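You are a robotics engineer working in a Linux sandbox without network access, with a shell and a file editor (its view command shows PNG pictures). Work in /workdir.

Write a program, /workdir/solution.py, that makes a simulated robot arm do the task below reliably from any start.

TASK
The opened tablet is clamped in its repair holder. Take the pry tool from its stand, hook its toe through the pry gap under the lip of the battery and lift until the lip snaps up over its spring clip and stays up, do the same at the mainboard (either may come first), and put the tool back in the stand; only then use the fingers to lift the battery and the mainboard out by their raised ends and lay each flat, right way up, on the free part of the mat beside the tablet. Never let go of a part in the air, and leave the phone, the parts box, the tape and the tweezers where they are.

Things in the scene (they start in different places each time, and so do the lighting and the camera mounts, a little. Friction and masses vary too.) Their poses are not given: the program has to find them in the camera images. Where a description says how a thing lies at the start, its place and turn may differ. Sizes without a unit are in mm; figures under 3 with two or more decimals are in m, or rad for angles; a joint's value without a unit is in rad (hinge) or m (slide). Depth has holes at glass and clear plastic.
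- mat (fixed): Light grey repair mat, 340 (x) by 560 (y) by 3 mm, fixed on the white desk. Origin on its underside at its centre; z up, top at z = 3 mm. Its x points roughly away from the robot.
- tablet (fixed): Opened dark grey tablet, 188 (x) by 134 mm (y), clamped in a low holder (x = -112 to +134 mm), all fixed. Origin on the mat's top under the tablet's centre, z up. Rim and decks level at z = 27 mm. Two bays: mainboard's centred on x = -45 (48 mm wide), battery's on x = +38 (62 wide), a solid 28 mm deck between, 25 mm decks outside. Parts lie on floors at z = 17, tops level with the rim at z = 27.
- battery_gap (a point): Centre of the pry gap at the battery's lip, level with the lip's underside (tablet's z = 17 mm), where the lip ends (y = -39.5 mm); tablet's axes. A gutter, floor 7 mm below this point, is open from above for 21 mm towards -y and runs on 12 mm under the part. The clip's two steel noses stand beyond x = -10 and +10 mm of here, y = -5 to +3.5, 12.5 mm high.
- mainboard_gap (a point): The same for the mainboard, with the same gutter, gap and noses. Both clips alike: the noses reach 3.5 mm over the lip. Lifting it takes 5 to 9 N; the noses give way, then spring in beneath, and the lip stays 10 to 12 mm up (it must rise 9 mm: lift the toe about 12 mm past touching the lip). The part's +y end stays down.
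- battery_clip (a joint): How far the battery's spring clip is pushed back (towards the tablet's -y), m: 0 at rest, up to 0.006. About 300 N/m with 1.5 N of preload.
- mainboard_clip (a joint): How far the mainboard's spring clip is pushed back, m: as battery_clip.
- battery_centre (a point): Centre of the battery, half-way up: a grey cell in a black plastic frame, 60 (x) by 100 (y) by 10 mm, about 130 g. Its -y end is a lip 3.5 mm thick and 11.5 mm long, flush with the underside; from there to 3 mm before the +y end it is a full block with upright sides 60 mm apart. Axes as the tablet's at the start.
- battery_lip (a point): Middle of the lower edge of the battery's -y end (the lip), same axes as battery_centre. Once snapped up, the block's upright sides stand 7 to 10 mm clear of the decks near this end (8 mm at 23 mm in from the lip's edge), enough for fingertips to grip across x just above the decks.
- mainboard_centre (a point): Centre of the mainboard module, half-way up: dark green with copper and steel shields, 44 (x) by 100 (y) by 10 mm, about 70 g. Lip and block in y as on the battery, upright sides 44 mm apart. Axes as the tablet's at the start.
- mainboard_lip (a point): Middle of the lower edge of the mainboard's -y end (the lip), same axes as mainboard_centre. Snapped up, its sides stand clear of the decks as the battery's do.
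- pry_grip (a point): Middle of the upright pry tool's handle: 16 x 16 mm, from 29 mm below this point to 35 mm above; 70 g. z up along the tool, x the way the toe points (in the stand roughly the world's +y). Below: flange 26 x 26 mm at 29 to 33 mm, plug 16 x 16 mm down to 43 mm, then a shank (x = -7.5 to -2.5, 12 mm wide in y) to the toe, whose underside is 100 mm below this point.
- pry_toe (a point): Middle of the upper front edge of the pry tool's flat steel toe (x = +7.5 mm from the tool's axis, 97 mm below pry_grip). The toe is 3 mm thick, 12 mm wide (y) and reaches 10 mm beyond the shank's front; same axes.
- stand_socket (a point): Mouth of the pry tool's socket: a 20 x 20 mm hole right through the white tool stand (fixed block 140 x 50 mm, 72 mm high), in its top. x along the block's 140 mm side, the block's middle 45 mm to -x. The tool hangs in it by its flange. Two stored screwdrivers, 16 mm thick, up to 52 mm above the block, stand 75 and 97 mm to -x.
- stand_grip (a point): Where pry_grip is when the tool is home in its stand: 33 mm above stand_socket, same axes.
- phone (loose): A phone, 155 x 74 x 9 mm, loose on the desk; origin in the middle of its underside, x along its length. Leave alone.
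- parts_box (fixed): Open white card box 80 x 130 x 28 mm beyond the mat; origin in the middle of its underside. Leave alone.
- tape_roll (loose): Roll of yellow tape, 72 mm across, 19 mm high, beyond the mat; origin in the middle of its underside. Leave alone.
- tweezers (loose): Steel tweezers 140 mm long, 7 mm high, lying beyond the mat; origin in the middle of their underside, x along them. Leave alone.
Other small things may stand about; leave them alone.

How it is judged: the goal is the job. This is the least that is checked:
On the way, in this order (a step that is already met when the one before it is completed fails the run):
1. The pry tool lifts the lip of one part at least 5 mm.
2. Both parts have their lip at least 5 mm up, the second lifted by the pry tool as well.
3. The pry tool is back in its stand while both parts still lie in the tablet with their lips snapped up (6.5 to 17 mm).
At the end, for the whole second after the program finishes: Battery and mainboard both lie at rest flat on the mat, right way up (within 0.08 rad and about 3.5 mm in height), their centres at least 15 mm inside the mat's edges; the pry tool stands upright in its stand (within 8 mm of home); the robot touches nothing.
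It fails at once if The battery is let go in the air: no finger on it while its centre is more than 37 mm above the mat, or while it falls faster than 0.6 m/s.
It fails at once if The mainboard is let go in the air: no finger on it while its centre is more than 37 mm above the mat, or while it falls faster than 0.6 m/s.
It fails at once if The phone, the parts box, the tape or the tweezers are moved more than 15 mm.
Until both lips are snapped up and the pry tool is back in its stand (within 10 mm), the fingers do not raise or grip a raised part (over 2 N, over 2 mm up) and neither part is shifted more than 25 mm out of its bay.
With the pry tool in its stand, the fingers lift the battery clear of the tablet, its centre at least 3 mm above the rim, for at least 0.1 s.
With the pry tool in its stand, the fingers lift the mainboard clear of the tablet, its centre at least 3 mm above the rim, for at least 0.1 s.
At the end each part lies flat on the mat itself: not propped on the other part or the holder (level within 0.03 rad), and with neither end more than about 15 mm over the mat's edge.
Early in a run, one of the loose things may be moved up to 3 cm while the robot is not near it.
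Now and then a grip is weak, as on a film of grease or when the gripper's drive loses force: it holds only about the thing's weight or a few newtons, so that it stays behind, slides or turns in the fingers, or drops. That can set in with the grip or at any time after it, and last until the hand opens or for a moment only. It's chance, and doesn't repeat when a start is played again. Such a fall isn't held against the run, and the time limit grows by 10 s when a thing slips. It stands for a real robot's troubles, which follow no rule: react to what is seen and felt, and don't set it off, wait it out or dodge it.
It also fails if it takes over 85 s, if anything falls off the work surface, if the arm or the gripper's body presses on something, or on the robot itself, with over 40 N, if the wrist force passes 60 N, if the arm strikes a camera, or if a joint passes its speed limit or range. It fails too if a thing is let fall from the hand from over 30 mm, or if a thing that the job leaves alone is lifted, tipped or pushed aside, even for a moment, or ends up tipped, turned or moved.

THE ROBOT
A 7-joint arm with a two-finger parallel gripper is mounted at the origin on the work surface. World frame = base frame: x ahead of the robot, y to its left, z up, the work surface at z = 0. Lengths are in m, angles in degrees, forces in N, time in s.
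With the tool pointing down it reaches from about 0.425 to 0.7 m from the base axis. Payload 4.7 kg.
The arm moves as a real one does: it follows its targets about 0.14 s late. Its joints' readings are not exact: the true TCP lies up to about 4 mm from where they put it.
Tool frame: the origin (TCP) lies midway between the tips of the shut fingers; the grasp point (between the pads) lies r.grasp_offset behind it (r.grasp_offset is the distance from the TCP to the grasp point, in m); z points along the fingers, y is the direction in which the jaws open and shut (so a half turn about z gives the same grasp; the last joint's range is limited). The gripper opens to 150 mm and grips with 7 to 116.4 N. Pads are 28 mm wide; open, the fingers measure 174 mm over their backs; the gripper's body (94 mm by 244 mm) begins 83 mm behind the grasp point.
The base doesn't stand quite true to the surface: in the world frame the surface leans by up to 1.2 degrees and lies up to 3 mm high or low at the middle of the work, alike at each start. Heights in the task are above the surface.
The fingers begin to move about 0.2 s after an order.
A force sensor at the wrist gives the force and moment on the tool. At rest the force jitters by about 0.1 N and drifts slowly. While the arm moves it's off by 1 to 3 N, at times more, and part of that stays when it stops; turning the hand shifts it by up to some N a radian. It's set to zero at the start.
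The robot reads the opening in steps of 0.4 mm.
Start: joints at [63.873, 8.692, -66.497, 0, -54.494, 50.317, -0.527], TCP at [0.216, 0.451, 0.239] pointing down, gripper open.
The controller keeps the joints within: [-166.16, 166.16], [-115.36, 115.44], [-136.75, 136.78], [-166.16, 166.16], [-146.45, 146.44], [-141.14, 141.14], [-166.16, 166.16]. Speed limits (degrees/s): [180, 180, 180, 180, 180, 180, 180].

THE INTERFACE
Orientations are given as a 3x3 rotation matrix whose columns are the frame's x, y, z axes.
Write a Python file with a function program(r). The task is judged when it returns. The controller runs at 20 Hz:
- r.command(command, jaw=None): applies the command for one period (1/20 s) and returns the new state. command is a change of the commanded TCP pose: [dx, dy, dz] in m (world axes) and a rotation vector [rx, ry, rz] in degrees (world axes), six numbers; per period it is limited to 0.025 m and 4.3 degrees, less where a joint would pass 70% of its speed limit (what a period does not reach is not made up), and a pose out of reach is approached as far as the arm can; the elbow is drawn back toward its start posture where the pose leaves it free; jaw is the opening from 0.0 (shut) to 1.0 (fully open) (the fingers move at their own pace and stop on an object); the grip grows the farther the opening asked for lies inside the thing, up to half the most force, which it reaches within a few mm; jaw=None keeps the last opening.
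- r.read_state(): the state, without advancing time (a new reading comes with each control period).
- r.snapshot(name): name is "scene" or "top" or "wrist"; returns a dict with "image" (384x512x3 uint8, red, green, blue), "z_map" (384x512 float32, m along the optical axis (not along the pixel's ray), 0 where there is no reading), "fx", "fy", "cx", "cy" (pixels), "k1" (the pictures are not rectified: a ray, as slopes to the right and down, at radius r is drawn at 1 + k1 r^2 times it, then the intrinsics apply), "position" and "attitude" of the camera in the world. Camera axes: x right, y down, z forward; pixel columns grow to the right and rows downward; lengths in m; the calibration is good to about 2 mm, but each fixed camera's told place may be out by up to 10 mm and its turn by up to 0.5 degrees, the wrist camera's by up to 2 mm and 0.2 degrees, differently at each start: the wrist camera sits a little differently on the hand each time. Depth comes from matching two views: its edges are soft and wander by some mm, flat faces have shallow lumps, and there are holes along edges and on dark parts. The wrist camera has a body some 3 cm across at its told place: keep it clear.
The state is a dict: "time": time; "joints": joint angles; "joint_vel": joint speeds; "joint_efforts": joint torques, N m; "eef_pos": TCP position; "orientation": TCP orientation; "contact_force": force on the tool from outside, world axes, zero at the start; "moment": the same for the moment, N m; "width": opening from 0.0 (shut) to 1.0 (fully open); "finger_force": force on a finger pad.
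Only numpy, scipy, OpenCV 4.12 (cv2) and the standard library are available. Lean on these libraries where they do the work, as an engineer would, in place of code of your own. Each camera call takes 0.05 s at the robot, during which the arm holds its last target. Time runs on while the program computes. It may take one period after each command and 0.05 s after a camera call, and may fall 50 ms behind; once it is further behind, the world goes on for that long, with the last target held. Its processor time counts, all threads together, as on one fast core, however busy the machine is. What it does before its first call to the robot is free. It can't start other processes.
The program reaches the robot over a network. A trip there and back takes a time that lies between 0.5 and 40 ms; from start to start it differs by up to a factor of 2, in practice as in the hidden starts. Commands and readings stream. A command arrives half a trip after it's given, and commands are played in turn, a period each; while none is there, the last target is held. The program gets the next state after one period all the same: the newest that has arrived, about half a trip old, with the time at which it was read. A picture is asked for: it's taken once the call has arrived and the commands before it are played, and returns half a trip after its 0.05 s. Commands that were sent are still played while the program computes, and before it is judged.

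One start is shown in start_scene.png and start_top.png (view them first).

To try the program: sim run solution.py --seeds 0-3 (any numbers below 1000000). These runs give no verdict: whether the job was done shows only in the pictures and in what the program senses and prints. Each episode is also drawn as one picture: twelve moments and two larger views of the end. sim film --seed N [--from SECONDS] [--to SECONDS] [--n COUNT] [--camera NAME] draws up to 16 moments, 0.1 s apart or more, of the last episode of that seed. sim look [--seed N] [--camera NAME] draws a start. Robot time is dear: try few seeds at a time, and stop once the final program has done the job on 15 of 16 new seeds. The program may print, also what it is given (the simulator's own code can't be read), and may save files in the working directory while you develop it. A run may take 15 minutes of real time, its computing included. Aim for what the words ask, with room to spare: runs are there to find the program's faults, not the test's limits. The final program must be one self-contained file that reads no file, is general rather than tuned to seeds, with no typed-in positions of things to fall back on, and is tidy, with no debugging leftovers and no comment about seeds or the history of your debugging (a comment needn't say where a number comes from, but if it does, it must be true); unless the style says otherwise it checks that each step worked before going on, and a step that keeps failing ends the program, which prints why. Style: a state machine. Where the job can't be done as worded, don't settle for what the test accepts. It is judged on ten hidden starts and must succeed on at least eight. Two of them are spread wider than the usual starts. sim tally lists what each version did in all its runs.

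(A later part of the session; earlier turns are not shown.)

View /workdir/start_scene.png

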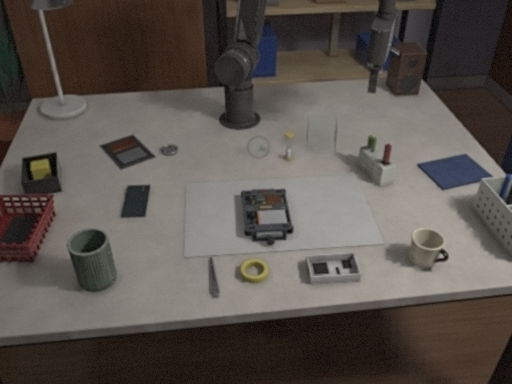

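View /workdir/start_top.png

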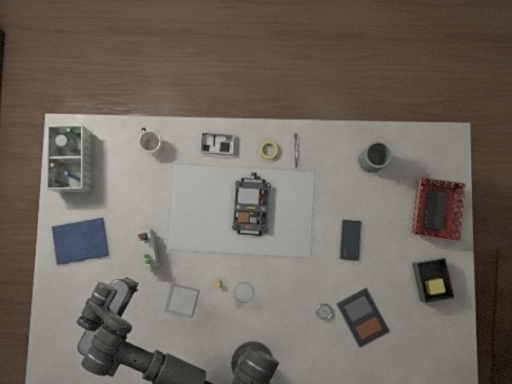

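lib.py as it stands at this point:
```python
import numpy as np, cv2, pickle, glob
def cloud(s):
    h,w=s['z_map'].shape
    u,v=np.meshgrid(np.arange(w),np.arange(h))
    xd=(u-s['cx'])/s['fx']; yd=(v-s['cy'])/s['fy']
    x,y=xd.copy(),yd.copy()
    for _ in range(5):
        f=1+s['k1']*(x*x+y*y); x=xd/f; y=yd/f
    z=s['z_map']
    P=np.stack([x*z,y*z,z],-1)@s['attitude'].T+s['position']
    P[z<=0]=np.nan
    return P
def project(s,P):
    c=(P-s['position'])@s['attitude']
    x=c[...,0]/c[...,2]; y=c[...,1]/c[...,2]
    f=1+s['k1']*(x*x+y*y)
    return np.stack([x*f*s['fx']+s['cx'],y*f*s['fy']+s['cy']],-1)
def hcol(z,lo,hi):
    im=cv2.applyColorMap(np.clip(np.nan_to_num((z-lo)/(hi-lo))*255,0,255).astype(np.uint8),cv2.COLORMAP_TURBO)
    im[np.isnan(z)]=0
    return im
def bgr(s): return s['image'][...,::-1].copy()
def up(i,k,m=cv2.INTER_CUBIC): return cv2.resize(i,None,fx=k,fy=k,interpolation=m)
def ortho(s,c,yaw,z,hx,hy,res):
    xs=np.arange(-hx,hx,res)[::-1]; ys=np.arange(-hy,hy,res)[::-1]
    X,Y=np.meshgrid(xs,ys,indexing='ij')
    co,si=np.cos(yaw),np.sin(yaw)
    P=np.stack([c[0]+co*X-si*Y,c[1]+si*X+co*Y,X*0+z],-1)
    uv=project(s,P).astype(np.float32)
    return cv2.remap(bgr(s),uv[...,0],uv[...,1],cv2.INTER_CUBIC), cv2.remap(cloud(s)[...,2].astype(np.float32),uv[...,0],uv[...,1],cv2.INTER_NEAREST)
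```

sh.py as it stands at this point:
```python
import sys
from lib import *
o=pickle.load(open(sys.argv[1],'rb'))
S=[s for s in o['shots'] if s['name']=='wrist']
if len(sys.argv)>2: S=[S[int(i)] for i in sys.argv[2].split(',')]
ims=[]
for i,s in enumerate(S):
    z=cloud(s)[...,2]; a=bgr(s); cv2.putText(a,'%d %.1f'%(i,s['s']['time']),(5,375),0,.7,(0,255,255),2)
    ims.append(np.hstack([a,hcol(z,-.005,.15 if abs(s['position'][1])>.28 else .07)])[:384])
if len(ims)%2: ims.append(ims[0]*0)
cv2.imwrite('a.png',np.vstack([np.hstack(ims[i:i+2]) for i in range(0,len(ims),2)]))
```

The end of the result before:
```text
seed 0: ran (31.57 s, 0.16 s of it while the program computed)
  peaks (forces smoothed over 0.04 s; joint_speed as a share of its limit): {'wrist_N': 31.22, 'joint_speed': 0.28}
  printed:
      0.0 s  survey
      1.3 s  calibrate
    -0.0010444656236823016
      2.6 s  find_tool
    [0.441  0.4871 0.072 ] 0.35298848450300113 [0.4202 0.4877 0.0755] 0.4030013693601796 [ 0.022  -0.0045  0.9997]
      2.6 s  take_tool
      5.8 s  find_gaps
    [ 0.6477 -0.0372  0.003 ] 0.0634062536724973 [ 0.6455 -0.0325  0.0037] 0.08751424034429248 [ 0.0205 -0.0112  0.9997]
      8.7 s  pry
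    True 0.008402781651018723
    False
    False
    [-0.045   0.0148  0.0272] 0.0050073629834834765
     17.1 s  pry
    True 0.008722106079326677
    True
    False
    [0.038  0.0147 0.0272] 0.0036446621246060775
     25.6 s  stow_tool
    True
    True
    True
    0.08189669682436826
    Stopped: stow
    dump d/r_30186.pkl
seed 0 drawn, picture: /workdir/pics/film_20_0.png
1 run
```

```bash
cd /workdir; cat > lg.py <<'E'
import sys
from lib import *
np.set_printoptions(precision=1,suppress=True,linewidth=200,floatmode='fixed',sign=' ')
o=pickle.load(open(sys.argv[1],'rb')); p,R=o[sys.argv[2]]; t0,t1=map(float,sys.argv[3:5]); st=int(sys.argv[5]) if len(sys.argv)>5 else 1
for c,j,s in [l for l in o['log'] if t0<=l[2]['time']<=t1][::st]:
    print('%.2f'%s['time'],(s['eef_pos']-p)@R*1000,'c',c[:3]@R*1000,'F',s['contact_force']@R,'M',s['moment']@R*100,'w %.1f ff %.0f'%(s['width']*150,s['finger_force']))
E
python3 sh.py d/r_30186.pkl; python3 lg.py d/r_30186.pkl socket 3.5 6 2;  python3 lg.py d/r_30186.pkl tablet 10.5 17 2; python3 lg.py d/r_30186.pkl tablet 20.5 25 2;python3 lg.py d/r_30186.pkl socket 28 32
```

View /workdir/a.png

```text
3.52 [-2.4 -1.9 60.7] c [-0.0  0.0 -8.8] F [ 0.8 -0.2  2.3] M [ 2.2  0.0  0.9] w 44.8 ff 0
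3.62 [ 1.3 -0.1 46.1] c [ 0.0  0.0 -4.6] F [ 0.1  0.2  1.6] M [ 5.5 -5.9  1.4] w 40.4 ff 0
3.73 [ 1.4 -0.2 30.5] c [-0.0  0.0 -0.8] F [-0.6  0.3  1.0] M [ 3.2 -0.2  0.5] w 40.1 ff 0
3.83 [ 0.1 -0.9 23.5] c [ 0.0  0.0  0.0] F [ 0.6 -0.5  2.0] M [ 1.4 -0.5  1.0] w 40.1 ff 0
3.92 [ 0.6 -0.7 21.6] c [ 0.0  0.0  0.0] F [ 0.4  0.4  2.4] M [ 4.2 -3.1  0.6] w 40.1 ff 0
4.03 [ 0.7 -0.7 21.1] c [ 0.0  0.0  0.0] F [ 0.4  0.6  2.8] M [ 4.4 -2.2  0.9] w 40.1 ff 0
4.12 [ 0.7 -0.7 20.8] c [ 0.0  0.0  0.0] F [ 0.4  0.2  2.8] M [ 3.7 -1.7  0.8] w 40.1 ff 0
4.22 [ 0.6 -0.8 20.6] c [-0.3  0.4 -0.4] F [ 0.5  0.1  2.9] M [ 3.6 -2.9  0.8] w 40.1 ff 0
4.33 [ 0.5 -0.8 20.2] c [ 0.0  0.0  0.0] F [ 0.4  0.6  2.7] M [ 5.6 -4.1  1.3] w 40.1 ff 0
4.42 [ 0.1 -1.0 19.4] c [ 0.0  0.0  0.0] F [ 0.3  0.0  2.4] M [ 0.8 -3.1  0.6] w 40.1 ff 0
4.53 [-0.3  0.0 19.3] c [ 0.0  0.0  0.0] F [ 0.5  0.6  2.7] M [ 5.1 -0.9  0.9] w 37.5 ff 0
4.62 [-0.5  0.3 19.3] c [ 0.0  0.0  0.0] F [ 0.3 -0.1  2.8] M [ 2.3 -2.4  1.0] w 19.7 ff 0
4.72 [-0.5  0.6 19.3] c [ 0.0  0.0  0.0] F [ 0.5 -0.1  2.6] M [-1.3 -0.8  0.3] w 15.7 ff 58
4.83 [-0.5  0.7 19.3] c [ 0.0  0.0  0.0] F [ 0.3  0.1  2.5] M [-0.3 -1.6  0.8] w 15.7 ff 58
4.92 [-0.5  0.7 19.3] c [ 0.0  0.0  0.0] F [ 0.4 -0.3  2.5] M [-7.9 -5.1  1.2] w 16.0 ff 28
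5.03 [-0.5  0.7 19.3] c [-0.0 -0.0  0.4] F [ 0.5 -0.2  2.8] M [-9.5 -5.2  1.0] w 16.0 ff 27
5.12 [-0.5  0.7 19.3] c [ 0.0 -0.0  3.7] F [ 0.3 -0.2  2.9] M [-9.9 -5.5  0.5] w 16.0 ff 27
5.22 [-0.7  0.6 19.4] c [ 0.0  0.0  7.1] F [ 1.0 -0.2  1.0] M [ 3.9 -6.7  1.0] w 16.0 ff 27
5.33 [-2.6 -0.1 25.9] c [ 0.0  0.0  7.5] F [-0.0 -0.4 -0.8] M [-1.5 -5.7 -0.1] w 16.0 ff 27
5.42 [-1.7  0.7 39.9] c [-0.0 -0.0  7.5] F [ 0.3  0.7  0.6] M [ 5.3 -4.9  0.9] w 16.0 ff 27
5.53 [-1.1  1.2 56.6] c [-0.0  0.0  7.5] F [-0.0 -0.3  3.1] M [ 2.0 -2.6  1.1] w 16.0 ff 27
5.62 [-0.5  1.9 72.9] c [ 0.0  0.0  6.2] F [ 0.3  0.6  2.4] M [ 3.1 -5.2  0.9] w 16.0 ff 27
5.72 [-0.5  2.2 86.9] c [-0.0 -0.0  2.4] F [ 0.9 -0.9  3.4] M [ 4.3 -3.4  1.0] w 16.0 ff 27
5.83 [-0.4  2.3 97.4] c [ 0.0 -0.0  0.1] F [ 0.6 -0.4  3.6] M [ 4.1 -3.6  1.5] w 16.0 ff 27
6.00 [ -1.2   1.8 102.6] c [-0.2 -1.1  0.4] F [ 1.0  0.4  2.5] M [ 5.6 -2.6  1.0] w 16.0 ff 27
10.53 [-43.8 -55.2 119.0] c [ 0.0 -0.0 -0.6] F [ 0.9 -0.2  2.9] M [ 0.8 -4.6  0.9] w 16.0 ff 27
10.62 [-44.8 -54.9 116.6] c [-0.0  0.0 -0.6] F [ 0.7 -0.3  2.5] M [ 4.0  1.7  1.2] w 16.0 ff 27
10.72 [-45.7 -54.7 114.2] c [ 0.0 -0.0 -0.6] F [ 0.7 -0.4  2.3] M [ 2.7 -1.3  0.6] w 16.0 ff 27
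10.82 [-45.8 -54.6 112.5] c [-0.0 -0.0 -0.6] F [ 0.5 -0.8  2.2] M [-0.8 -2.7  0.2] w 16.0 ff 27
10.93 [-45.8 -54.0 111.1] c [-0.0  0.0 -0.6] F [ 0.6 -0.3  1.9] M [ 2.7 -1.8  0.8] w 16.0 ff 27
11.03 [-45.8 -53.5 109.7] c [-0.0  0.0 -0.6] F [ 0.7 -0.3  2.3] M [ 2.3 -2.2  1.5] w 16.0 ff 27
11.12 [-45.8 -53.2 108.4] c [ 0.0 -0.0 -0.6] F [ 0.3 -0.3  2.0] M [ 1.5 -1.8  0.8] w 16.0 ff 27
11.22 [-45.8 -53.0 107.2] c [-0.0  0.0 -0.6] F [ 0.6 -0.0  2.1] M [ 1.9 -1.3  1.1] w 16.0 ff 27
11.32 [-45.8 -52.9 106.0] c [ 0.0 -0.0 -0.6] F [-0.1 -0.2  2.0] M [ 1.5 -2.0  1.5] w 16.0 ff 27
11.43 [-45.8 -52.9 104.7] c [ 0.0 -0.0 -0.6] F [ 0.6 -0.5  1.6] M [ 1.5 -2.0  0.9] w 16.0 ff 27
11.53 [-45.8 -52.9 103.5] c [-0.0  0.0 -0.6] F [ 0.4 -0.2  1.8] M [ 1.6 -1.8  1.0] w 16.0 ff 27
11.62 [-45.8 -52.9 102.3] c [ 0.0 -0.0 -0.6] F [ 0.3 -0.1  2.5] M [ 2.3 -2.5  0.7] w 16.0 ff 27
11.72 [-45.8 -52.9 101.1] c [-0.0  0.0 -0.6] F [ 0.7 -0.3  2.6] M [ 2.4 -2.8  0.8] w 16.0 ff 27
11.82 [-45.8 -52.9  99.9] c [ 0.0 -0.0 -0.6] F [ 0.5 -0.2  2.4] M [ 2.1 -3.1  1.0] w 16.0 ff 27
11.93 [-45.8 -52.9  98.7] c [ 0.0 -0.0 -0.6] F [ 0.9 -0.4  2.3] M [ 2.0 -3.2  1.8] w 16.0 ff 27
12.03 [-45.8 -52.9  97.5] c [ 0.0 -0.0 -0.6] F [ 0.6 -0.5  1.8] M [ 1.3 -2.4  1.9] w 16.0 ff 27
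12.12 [-45.9 -52.9  96.3] c [ 0.0 -0.0 -0.6] F [ 0.9 -0.3  2.2] M [ 2.2 -3.0  0.8] w 16.0 ff 27
12.22 [-45.6 -53.0  95.7] c [-0.0  0.0 -0.5] F [ 0.3  0.5  5.1] M [11.7 -0.1  1.5] w 16.0 ff 27
12.32 [-45.4 -53.0  95.1] c [ 0.1  0.3  0.2] F [ 0.2  0.7  4.7] M [14.2 -0.0  0.9] w 16.0 ff 27
12.43 [-45.4 -53.1  95.1] c [ 0.2  1.1  0.6] F [ 0.4  0.5  3.5] M [ 4.7 -1.7  1.3] w 16.0 ff 27
12.53 [-45.4 -53.1  95.1] c [ 0.0  0.1  0.1] F [ 0.5  0.3  3.7] M [ 6.3 -1.6  0.8] w 16.0 ff 27
12.62 [-45.5 -53.0  95.1] c [ 0.0  0.0  0.0] F [ 0.7  0.2  3.6] M [ 4.4 -7.6  0.9] w 16.0 ff 27
12.72 [-45.7 -53.0  95.1] c [ 0.0  0.0  0.0] F [ 0.7  0.2  3.5] M [ 2.4 -6.9  1.3] w 16.0 ff 27
12.82 [-45.7 -53.0  95.1] c [ 0.0  0.4 -0.0] F [ 0.8  0.2  3.4] M [ 1.7 -7.4  1.5] w 16.0 ff 27
12.93 [-45.7 -53.0  95.1] c [-0.0  0.7 -0.0] F [ 0.8  0.0  2.9] M [ 1.4 -7.8  1.7] w 16.0 ff 27
13.03 [-46.3 -52.8  95.2] c [-0.0  0.7 -0.0] F [ 0.6 -0.5  2.1] M [ 1.5 -0.9  1.4] w 16.0 ff 27
13.12 [-46.5 -52.2  95.2] c [-0.0  0.7  0.0] F [ 0.6 -0.2  2.5] M [ 0.4 -2.7  1.1] w 16.0 ff 27
13.22 [-46.6 -51.0  95.1] c [ 0.0  0.7 -0.0] F [ 0.4 -0.5  2.2] M [ 0.3 -3.2  1.3] w 16.0 ff 27
13.32 [-46.4 -49.3  95.1] c [-0.0  0.7 -0.0] F [ 0.6 -0.7  2.2] M [-0.2 -1.6  0.4] w 16.0 ff 27
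13.43 [-46.0 -47.1  95.8] c [-0.0  0.7 -0.0] F [ 0.5  0.5  2.3] M [ 2.9 -0.2  0.9] w 16.0 ff 27
13.53 [-45.3 -45.2  97.4] c [ 0.0  0.6 -0.0] F [ 0.3 -0.1  2.0] M [-20.0   0.1   0.0] w 16.0 ff 27
13.62 [-44.4 -44.9  98.5] c [ 0.0  0.1 -0.0] F [ 1.1 -1.6  1.4] M [-41.4  -8.9   0.3] w 16.0 ff 27
13.72 [-44.3 -44.5  99.2] c [ 0.0  0.0  0.0] F [ 0.4 -1.9  1.6] M [-62.4  -1.1  -0.2] w 16.0 ff 27
13.82 [-44.3 -44.5  99.5] c [ 0.0  0.0  0.0] F [ 0.4 -2.0  1.7] M [-55.3   3.0   0.5] w 16.0 ff 27
13.93 [-44.5 -44.5  99.4] c [-0.0  0.0  0.3] F [ 0.6 -2.3  2.0] M [-57.5  -5.1   0.3] w 16.0 ff 27
14.03 [-45.4 -44.5  98.8] c [-0.0  0.0  0.6] F [ 0.4 -1.9  2.2] M [-54.2  -3.8  -0.6] w 16.0 ff 27
14.12 [-45.4 -44.2  98.9] c [ 0.0 -0.0  0.6] F [ 0.8 -2.7  1.9] M [-86.1  -4.9  -1.0] w 16.0 ff 27
14.22 [-45.4 -43.8  99.2] c [-0.0  0.0  0.6] F [ 1.1 -3.2  1.8] M [-105.5   -6.7   -1.3] w 16.0 ff 27
14.32 [-46.6 -43.2  99.5] c [-0.0 -0.0  0.6] F [ 0.8 -3.7  1.6] M [-121.6   -5.8   -2.4] w 16.0 ff 27
14.43 [-47.6 -42.8  99.7] c [ 0.0 -0.0  0.6] F [ 0.7 -4.6  1.6] M [-141.2   -7.3   -2.4] w 16.0 ff 27
14.53 [-48.6 -42.5 100.0] c [-0.0 -0.0  0.6] F [ 0.4 -4.9  1.6] M [-157.1   -4.2   -3.2] w 16.0 ff 27
14.62 [-48.0 -42.4 102.0] c [-0.0  0.0  0.6] F [ 0.3 -5.4  1.0] M [-159.4    1.4   -2.3] w 16.0 ff 27
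14.72 [-47.2 -42.4 104.2] c [ 0.0 -0.0  0.6] F [ 0.3 -5.3  1.4] M [-157.7    1.7   -0.9] w 16.0 ff 27
14.82 [-46.6 -42.3 106.0] c [-0.0  0.0  0.6] F [ 0.2 -4.7  1.5] M [-155.7    2.9   -0.6] w 16.0 ff 27
14.93 [-46.3 -42.2 107.5] c [-0.0  0.0  0.6] F [ 0.6 -5.0  1.0] M [-147.4    0.9   -0.6] w 16.0 ff 27
15.03 [-45.7 -35.7 108.9] c [-0.0  0.0  0.5] F [ 1.5  6.2  2.1] M [ 79.8 -17.3   1.5] w 16.0 ff 27
15.12 [-44.4 -34.1 110.1] c [-0.0  0.0  0.2] F [ 0.4 -1.8  2.1] M [-53.1  -2.4   0.2] w 16.0 ff 27
15.22 [-44.2 -34.3 111.1] c [ 0.0  0.0  0.0] F [ 0.6  0.3  2.5] M [-23.0  -2.2  -0.3] w 16.0 ff 27
15.32 [-44.7 -36.0 111.3] c [ 0.0  0.0  0.0] F [ 0.2 -0.0  1.7] M [-0.1 -1.2  0.9] w 16.0 ff 27
15.43 [-45.0 -37.7 111.4] c [ 0.0 -0.0 -0.2] F [ 1.0 -0.0  2.2] M [ 1.4 -2.4  0.7] w 16.0 ff 27
15.53 [-45.4 -39.4 111.4] c [-0.0 -0.1 -1.2] F [ 0.3 -0.2  1.8] M [ 0.4 -1.9  0.9] w 16.0 ff 27
15.62 [-45.7 -40.5 111.4] c [-0.0 -0.9 -0.6] F [ 1.4  0.1  2.1] M [ 2.5 -3.1  1.6] w 16.0 ff 27
15.72 [-45.7 -41.9 111.4] c [-0.0 -1.5  0.0] F [ 1.0  0.3  2.2] M [ 4.8 -0.2  0.8] w 16.0 ff 27
15.82 [-45.5 -44.2 111.4] c [-0.0 -1.5 -0.0] F [ 0.7  0.3  2.0] M [ 3.6 -1.5  1.5] w 16.0 ff 27
15.93 [-46.0 -47.0 111.4] c [-0.0 -1.3  0.0] F [ 0.9  0.5  1.4] M [ 4.9 -1.7  1.0] w 16.0 ff 27
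16.02 [-46.6 -50.2 110.2] c [ 0.0 -0.2  0.0] F [ 0.8 -0.6  2.3] M [ 0.3 -1.9  1.5] w 16.0 ff 27
16.12 [-47.0 -52.7 108.5] c [ 0.0 -0.0  0.2] F [ 0.9 -0.1  1.7] M [ 1.4 -1.8  0.3] w 16.0 ff 27
16.23 [-47.3 -54.7 107.7] c [ 0.0 -0.0  2.0] F [ 0.9 -0.2  1.8] M [ 0.6 -2.6  0.9] w 16.0 ff 27
16.32 [-47.4 -55.1 108.0] c [-0.0  0.0  3.0] F [ 0.7 -0.1  1.0] M [ 1.5 -1.9  0.8] w 16.0 ff 27
16.43 [-46.0 -54.6 112.7] c [-0.0  0.0  3.0] F [-0.0 -0.4  2.2] M [ 6.0 -4.2  1.4] w 16.0 ff 27
16.52 [-44.8 -54.8 118.3] c [ 0.0 -0.0  3.0] F [ 0.8  0.2  2.1] M [-1.2 -4.8  1.5] w 16.0 ff 27
16.62 [-45.1 -54.7 123.8] c [ 0.0  0.0  2.6] F [ 0.6  0.3  1.6] M [ 5.2 -0.5  1.1] w 16.0 ff 27
16.73 [-45.6 -54.5 128.9] c [ 0.0 -0.0  0.9] F [ 0.6  0.6  1.9] M [ 1.4 -1.3  1.4] w 16.0 ff 27
16.82 [-45.6 -53.9 132.5] c [ 0.0  0.0  0.0] F [ 1.2  0.2  2.7] M [ 2.5 -5.5  1.6] w 16.0 ff 27
16.93 [-45.9 -53.5 134.5] c [ 0.0  0.0  0.0] F [ 1.0 -0.4  2.0] M [ 1.2 -3.1  1.3] w 16.0 ff 27
20.52 [ 37.4 -50.8  99.5] c [ 0.0 -0.0 -0.6] F [ 0.5 -0.2  2.3] M [ 1.7 -3.0  1.3] w 16.0 ff 27
20.62 [ 37.4 -50.8  98.4] c [-0.0 -0.0 -0.6] F [ 1.0 -0.0  2.0] M [ 1.4 -3.0  1.4] w 16.0 ff 27
20.72 [ 37.4 -50.8  97.2] c [ 0.0 -0.0 -0.6] F [ 0.7 -0.1  1.9] M [ 1.9 -3.0  1.4] w 16.0 ff 27
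20.82 [ 37.6 -50.8  96.5] c [-0.0  0.0 -0.6] F [ 0.5  0.2  4.0] M [ 8.7  0.6  0.9] w 16.0 ff 27
20.92 [ 38.1 -50.9  95.7] c [-0.0 -0.9  1.2] F [ 0.4  0.4  5.0] M [15.2 -6.4  0.8] w 16.0 ff 27
21.02 [ 37.9 -50.8  95.2] c [ 0.0  0.4  0.7] F [ 0.4  0.2  3.3] M [ 5.0 -3.8  0.8] w 16.0 ff 27
21.12 [ 37.9 -50.8  95.2] c [ 0.0  0.0  0.0] F [ 0.7  0.4  3.6] M [ 3.4 -3.7  0.7] w 16.0 ff 27
21.22 [ 37.9 -50.8  95.2] c [ 0.0  0.0  0.0] F [ 0.9  0.0  3.7] M [ 4.2 -4.2  0.9] w 16.0 ff 27
21.32 [ 37.9 -50.8  95.2] c [ 0.0  0.0  0.0] F [ 0.6  0.4  3.4] M [ 6.9 -4.1  1.4] w 16.0 ff 27
21.42 [ 37.8 -50.8  95.2] c [ 0.0  0.4  0.0] F [ 0.6  0.4  3.7] M [ 5.5 -8.9  1.5] w 16.0 ff 27
21.52 [ 37.6 -50.8  95.2] c [-0.0  0.7  0.0] F [ 0.8 -0.1  3.4] M [-1.5 -9.6  1.4] w 16.0 ff 27
21.62 [ 37.4 -50.4  95.6] c [-0.0  0.7 -0.0] F [ 0.8  0.1  1.8] M [ 2.0 -3.8  0.9] w 16.0 ff 27
21.72 [ 37.8 -49.6  96.7] c [ 0.0  0.7  0.0] F [ 0.8 -0.1  2.2] M [ 1.3 -2.9  1.3] w 16.0 ff 27
21.82 [ 38.2 -48.2  97.5] c [ 0.0  0.7  0.0] F [ 1.2  0.2  2.1] M [ 1.6 -2.3  0.8] w 16.0 ff 27
21.92 [ 38.4 -46.3  98.2] c [-0.0  0.7 -0.0] F [ 0.3 -0.4  2.8] M [-11.6   0.8   0.9] w 16.0 ff 27
22.02 [ 38.3 -45.4  98.7] c [-0.0  0.7 -0.0] F [ 1.2 -1.8  1.8] M [-58.2 -10.3  -1.1] w 16.0 ff 27
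22.12 [ 37.3 -45.1  98.4] c [ 0.0  0.6 -0.0] F [ 0.7 -2.1  2.5] M [-58.3  -4.0  -0.7] w 16.0 ff 27
22.22 [ 37.1 -44.8  97.9] c [-0.0  0.1  0.0] F [ 0.5 -3.5  2.6] M [-87.5  -1.0  -0.9] w 16.0 ff 27
22.32 [ 37.2 -43.6  97.7] c [ 0.0  0.0  0.0] F [ 0.6 -3.7  3.4] M [-128.7    1.6   -2.9] w 16.0 ff 27
22.42 [ 37.4 -43.0  97.6] c [-0.7 -4.2 -0.0] F [ 0.4 -4.9  3.5] M [-159.9    1.8   -2.9] w 16.0 ff 27
22.52 [ 37.4 -42.6  97.5] c [ 0.0  0.1  0.3] F [ 0.5 -5.2  3.5] M [-179.7    2.3   -3.9] w 16.0 ff 27
22.62 [ 37.4 -42.6  97.5] c [ 0.0  0.2  0.6] F [ 0.4 -5.8  3.5] M [-178.4   -2.0   -3.8] w 16.0 ff 27
22.72 [ 37.4 -42.6  97.5] c [ 0.0  0.2  0.6] F [ 0.7 -5.8  3.5] M [-182.2   -5.1   -4.3] w 16.0 ff 27
22.82 [ 37.3 -42.6  97.5] c [ 0.0  0.2  0.6] F [ 1.1 -5.5  3.1] M [-181.3   -7.2   -3.7] w 16.0 ff 27
22.92 [ 37.2 -42.6  97.5] c [ 0.0  0.2  0.6] F [ 0.8 -5.7  3.6] M [-181.5   -6.9   -3.9] w 16.0 ff 27
23.02 [ 36.4 -42.5  97.5] c [ 0.0  0.2  0.6] F [ 0.4 -5.8  3.5] M [-187.8   -6.0   -3.9] w 16.0 ff 27
23.12 [ 35.7 -42.3  97.4] c [ 0.0  0.2  0.6] F [ 0.8 -6.1  2.9] M [-192.8   -8.0   -4.2] w 16.0 ff 27
23.22 [ 34.9 -42.2  97.7] c [ 0.0  0.2  0.6] F [ 0.5 -6.0  1.4] M [-196.8   -7.3   -5.0] w 16.4 ff 27
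23.32 [ 34.9 -42.2  98.8] c [ 0.0  0.2  0.6] F [ 0.8 -5.9  1.6] M [-195.2   -7.5   -4.8] w 16.4 ff 27
23.42 [ 34.8 -42.1  99.7] c [ 0.0  0.2  0.6] F [ 0.8 -5.9  0.9] M [-194.7   -9.3   -4.7] w 16.4 ff 27
23.52 [ 34.7 -42.1 100.8] c [ 0.0  0.2  0.6] F [ 0.6 -5.4  0.9] M [-192.6   -5.9   -5.5] w 16.4 ff 27
23.62 [ 34.6 -42.1 101.8] c [ 0.0  0.2  0.6] F [ 0.8 -6.1  0.7] M [-193.1   -5.8   -3.4] w 16.4 ff 27
23.72 [ 34.6 -42.0 102.9] c [ 0.0  0.1  0.4] F [ 0.3 -5.9  1.2] M [-192.9   -4.4   -2.6] w 16.4 ff 27
23.82 [ 34.6 -42.0 103.8] c [ 0.0  0.0  0.0] F [ 0.8 -6.1  0.8] M [-191.3   -3.1   -1.7] w 16.4 ff 27
23.92 [ 34.6 -42.0 104.3] c [ 0.0  0.0  0.0] F [ 0.6 -6.1  0.9] M [-190.5   -3.2   -1.2] w 16.4 ff 27
24.02 [ 34.5 -42.0 104.5] c [ 0.0  0.0  0.0] F [ 0.5 -5.7  0.6] M [-191.1   -5.7   -1.6] w 16.4 ff 27
24.12 [ 34.5 -42.0 104.5] c [ 0.0 -0.0 -0.7] F [ 0.8 -5.8  0.8] M [-191.7   -6.3   -1.8] w 16.4 ff 27
24.22 [ 34.5 -42.0 104.5] c [-0.0 -0.4 -1.1] F [ 0.9 -5.8  0.9] M [-190.7   -7.3   -1.3] w 16.4 ff 27
24.32 [ 34.5 -42.0 104.5] c [-0.0 -1.4 -0.1] F [ 0.7 -5.8  0.6] M [-191.4   -6.8   -1.9] w 16.4 ff 27
24.42 [ 34.5 -42.0 104.5] c [-0.0 -1.5 -0.0] F [ 0.7 -6.0  0.8] M [-192.3   -7.0   -1.2] w 16.4 ff 27
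24.52 [ 34.4 -42.8 104.5] c [ 0.0 -1.5 -0.0] F [ 0.5 -5.2  1.3] M [-162.6   -8.4   -1.8] w 16.0 ff 27
24.62 [ 34.4 -44.4 105.0] c [-0.0 -0.8 -0.0] F [ 0.7 -2.8  0.8] M [-108.0    1.9   -0.6] w 16.0 ff 27
24.72 [ 36.3 -45.2 108.0] c [-0.0 -0.0 -0.0] F [-1.2 -1.6  2.6] M [-13.9   5.3   0.8] w 16.0 ff 27
24.82 [ 37.9 -42.8 108.3] c [ 0.0 -0.0  1.0] F [ 1.0  4.0  2.0] M [47.7 -8.0  2.0] w 16.0 ff 27
24.92 [ 38.0 -42.6 108.1] c [-0.0  0.0  2.7] F [ 0.6  0.4  1.3] M [ 4.9  0.2  1.4] w 16.0 ff 27
28.03 [ -3.8  -6.3 101.2] c [ 0.0  0.2 -0.8] F [ 0.7  1.7  2.3] M [ 18.4   4.9   0.7] w 16.0 ff 27
28.08 [-3.7 -3.8 97.7] c [-0.0 -0.0 -0.2] F [ 1.4  0.9  1.5] M [15.4 -5.4  1.0] w 16.0 ff 27
28.13 [-3.6 -2.7 95.4] c [ 0.0  0.0  0.0] F [ 0.7  1.2  1.4] M [ 9.1 -1.7  0.6] w 16.0 ff 27
28.18 [-3.1 -2.3 94.3] c [ 0.0  0.0  0.0] F [ 0.1  0.3  1.2] M [ 4.5  0.0  1.4] w 16.0 ff 27
28.23 [-2.2 -1.9 93.8] c [ 0.0  0.0  0.0] F [ 0.5  0.2  1.6] M [ 1.8 -5.8  0.2] w 16.0 ff 27
28.28 [-1.7 -1.4 93.5] c [ 0.0  0.0  0.0] F [ 0.3  0.4  2.3] M [ 3.1 -4.3  0.5] w 16.0 ff 27
28.33 [-1.4 -1.1 93.3] c [ 0.0  0.0  0.0] F [ 0.6  0.6  2.3] M [ 5.3 -2.3  0.4] w 16.0 ff 27
28.38 [-1.3 -1.0 93.1] c [ 0.0  0.0  0.0] F [ 0.8 -0.1  2.3] M [ 1.2 -4.7  1.1] w 16.0 ff 27
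28.43 [-1.2 -0.8 92.9] c [ 0.0  0.0  0.0] F [ 0.3  0.2  2.2] M [ 2.5 -3.1  1.0] w 16.0 ff 27
28.48 [-1.1 -0.7 92.7] c [ 0.0  0.0  0.0] F [ 0.4  0.2  2.2] M [ 3.6 -3.0  0.8] w 16.0 ff 27
28.53 [-1.0 -0.7 92.6] c [ 0.0  0.0  0.0] F [ 0.7 -0.0  2.3] M [ 1.8 -2.9  1.6] w 16.0 ff 27
28.58 [-1.0 -0.6 92.5] c [ 0.0  0.0  0.0] F [ 0.9 -0.0  2.0] M [ 2.1 -3.5  0.7] w 16.0 ff 27
28.63 [-1.0 -0.5 92.4] c [ 0.0  0.0  0.0] F [ 0.7  0.1  2.2] M [ 3.7 -3.1  1.2] w 16.0 ff 27
28.68 [-0.9 -0.5 92.4] c [ 0.0  0.0  0.0] F [ 0.7  0.1  2.1] M [ 2.3 -4.0  0.9] w 16.0 ff 27
28.73 [-0.9 -0.4 92.4] c [ 0.2  0.1  0.2] F [ 0.8  0.2  2.0] M [ 3.0 -3.1  1.4] w 16.0 ff 27
28.78 [-0.9 -0.4 92.3] c [ 0.5  0.2  0.3] F [ 0.6  0.2  2.4] M [ 2.1 -3.2  0.7] w 16.0 ff 27
28.83 [-0.8 -0.4 92.2] c [ 0.2  0.1  0.2] F [ 0.5 -0.1  1.9] M [ 2.0 -1.2  1.3] w 16.0 ff 27
28.95 [  0.3   0.1  92.6] c [ 0.0 -0.0 -0.1] F [ 1.0  0.5  2.4] M [ 3.6 -5.4  0.4] w 16.0 ff 27
29.00 [  0.6   0.2  92.8] c [-0.0  0.0 -0.4] F [ 0.9 -0.1  2.5] M [ 1.1 -2.5  0.5] w 16.0 ff 27
29.05 [  0.6   0.3  92.8] c [ 0.0 -0.0 -0.6] F [ 0.5  0.4  2.4] M [ 3.0 -2.6  1.7] w 16.0 ff 27
29.10 [  0.6   0.3  92.6] c [-0.0  0.0 -0.7] F [ 0.4  0.1  2.2] M [ 2.0 -1.3  0.6] w 16.0 ff 27
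29.15 [  0.6   0.2  92.6] c [ 0.0  0.0 -0.7] F [ 0.6 -0.2  2.1] M [ 1.3 -1.8  1.1] w 16.0 ff 27
29.20 [  0.6   0.3  92.6] c [-0.0  0.0 -0.7] F [ 0.4 -0.2  2.4] M [ 2.0 -1.7  0.3] w 16.0 ff 27
29.25 [  0.7   0.3  92.6] c [ 0.0  0.0 -0.7] F [ 0.0  0.2  2.1] M [ 0.5  0.2  0.8] w 16.0 ff 27
29.30 [  1.0   0.4  92.6] c [ 0.0 -0.0 -0.7] F [ 0.0 -0.1  2.2] M [ 0.6 -0.1  0.8] w 16.0 ff 27
29.35 [  1.7   0.8  92.6] c [-0.0  0.0 -0.7] F [ 0.4  0.3  2.8] M [ 2.4 -0.4  1.0] w 16.0 ff 27
29.40 [  2.4   1.1  92.4] c [ 0.0 -0.0 -0.7] F [ 0.3  0.3  3.3] M [ 4.3 -5.0  1.0] w 16.0 ff 27
29.45 [  2.3   1.0  91.1] c [-0.0  0.0 -0.7] F [ 0.8  0.4  2.8] M [ 3.5 -5.2  1.0] w 16.0 ff 27
29.50 [  1.6   0.7  89.4] c [ 0.0  0.0 -0.7] F [ 0.3  1.1  2.0] M [ 1.8 -0.3  0.5] w 16.0 ff 27
29.55 [  1.2   0.5  88.1] c [-0.0 -0.0 -0.7] F [ 0.4  0.7  1.6] M [ 2.8 -0.0  0.7] w 16.0 ff 27
29.60 [  1.0   0.4  87.0] c [ 0.0 -0.0 -0.7] F [ 0.3  0.7  1.8] M [ 3.5 -2.2  0.6] w 16.0 ff 27
29.65 [  0.8   0.2  85.8] c [ 0.0  0.0 -0.7] F [ 0.7  0.4  1.4] M [ 3.2 -2.7  0.9] w 16.0 ff 27
29.70 [  0.5   0.1  85.1] c [-0.0  0.0 -0.7] F [ 0.6  0.1  4.4] M [ 9.2  1.8  1.4] w 16.0 ff 27
29.75 [  0.5   0.1  84.6] c [ 0.0 -0.0 -0.7] F [ 0.5  1.0  6.1] M [ 12.4   3.9   1.5] w 16.0 ff 27
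29.80 [  0.5   0.1  83.5] c [ 0.5  0.1  3.2] F [ 0.6  1.2  5.1] M [18.3 -0.7  1.9] w 16.0 ff 27
29.85 [  0.2   0.0  82.9] c [-0.0 -0.0 -0.4] F [ 0.3  1.0  3.4] M [ 20.4   6.0   1.6] w 16.0 ff 27
29.90 [ 0.3 -0.0 83.1] c [-0.0 -0.0 -1.5] F [ 0.7  0.7  2.2] M [ 5.7 -1.2  0.3] w 16.0 ff 27
29.95 [ 0.3 -0.1 83.0] c [-0.0 -0.0 -2.6] F [ 0.9  0.3  2.0] M [ 0.5 -4.9  1.1] w 16.0 ff 27
30.00 [ 0.2 -0.0 82.9] c [-0.0 -0.0 -3.0] F [ 0.5  0.1  2.7] M [-2.1 -0.7  0.8] w 16.0 ff 27
30.05 [  0.3   0.2  82.6] c [-0.0 -0.0 -3.0] F [ 0.9  0.2  6.5] M [-5.6 -0.9  1.3] w 16.0 ff 27
30.10 [  0.0   0.2  82.2] c [-0.0 -0.0 -3.0] F [-0.5 -0.7 17.8] M [-15.5   2.5   0.7] w 15.7 ff 58
30.15 [  0.3   0.3  82.0] c [-0.3  0.1 11.1] F [-2.9 -1.3 31.0] M [-53.3  72.7  -1.3] w 15.7 ff 58
30.20 [  0.3   0.4  81.9] c [-0.0 -0.0 -0.1] F [-2.8 -1.6 32.8] M [-63.6  78.3  -2.4] w 15.7 ff 58
30.25 [  0.3   0.4  81.9] c [ 0.3  0.2 -0.2] F [-2.9 -1.6 30.8] M [-62.7  73.3  -1.4] w 15.7 ff 58
```

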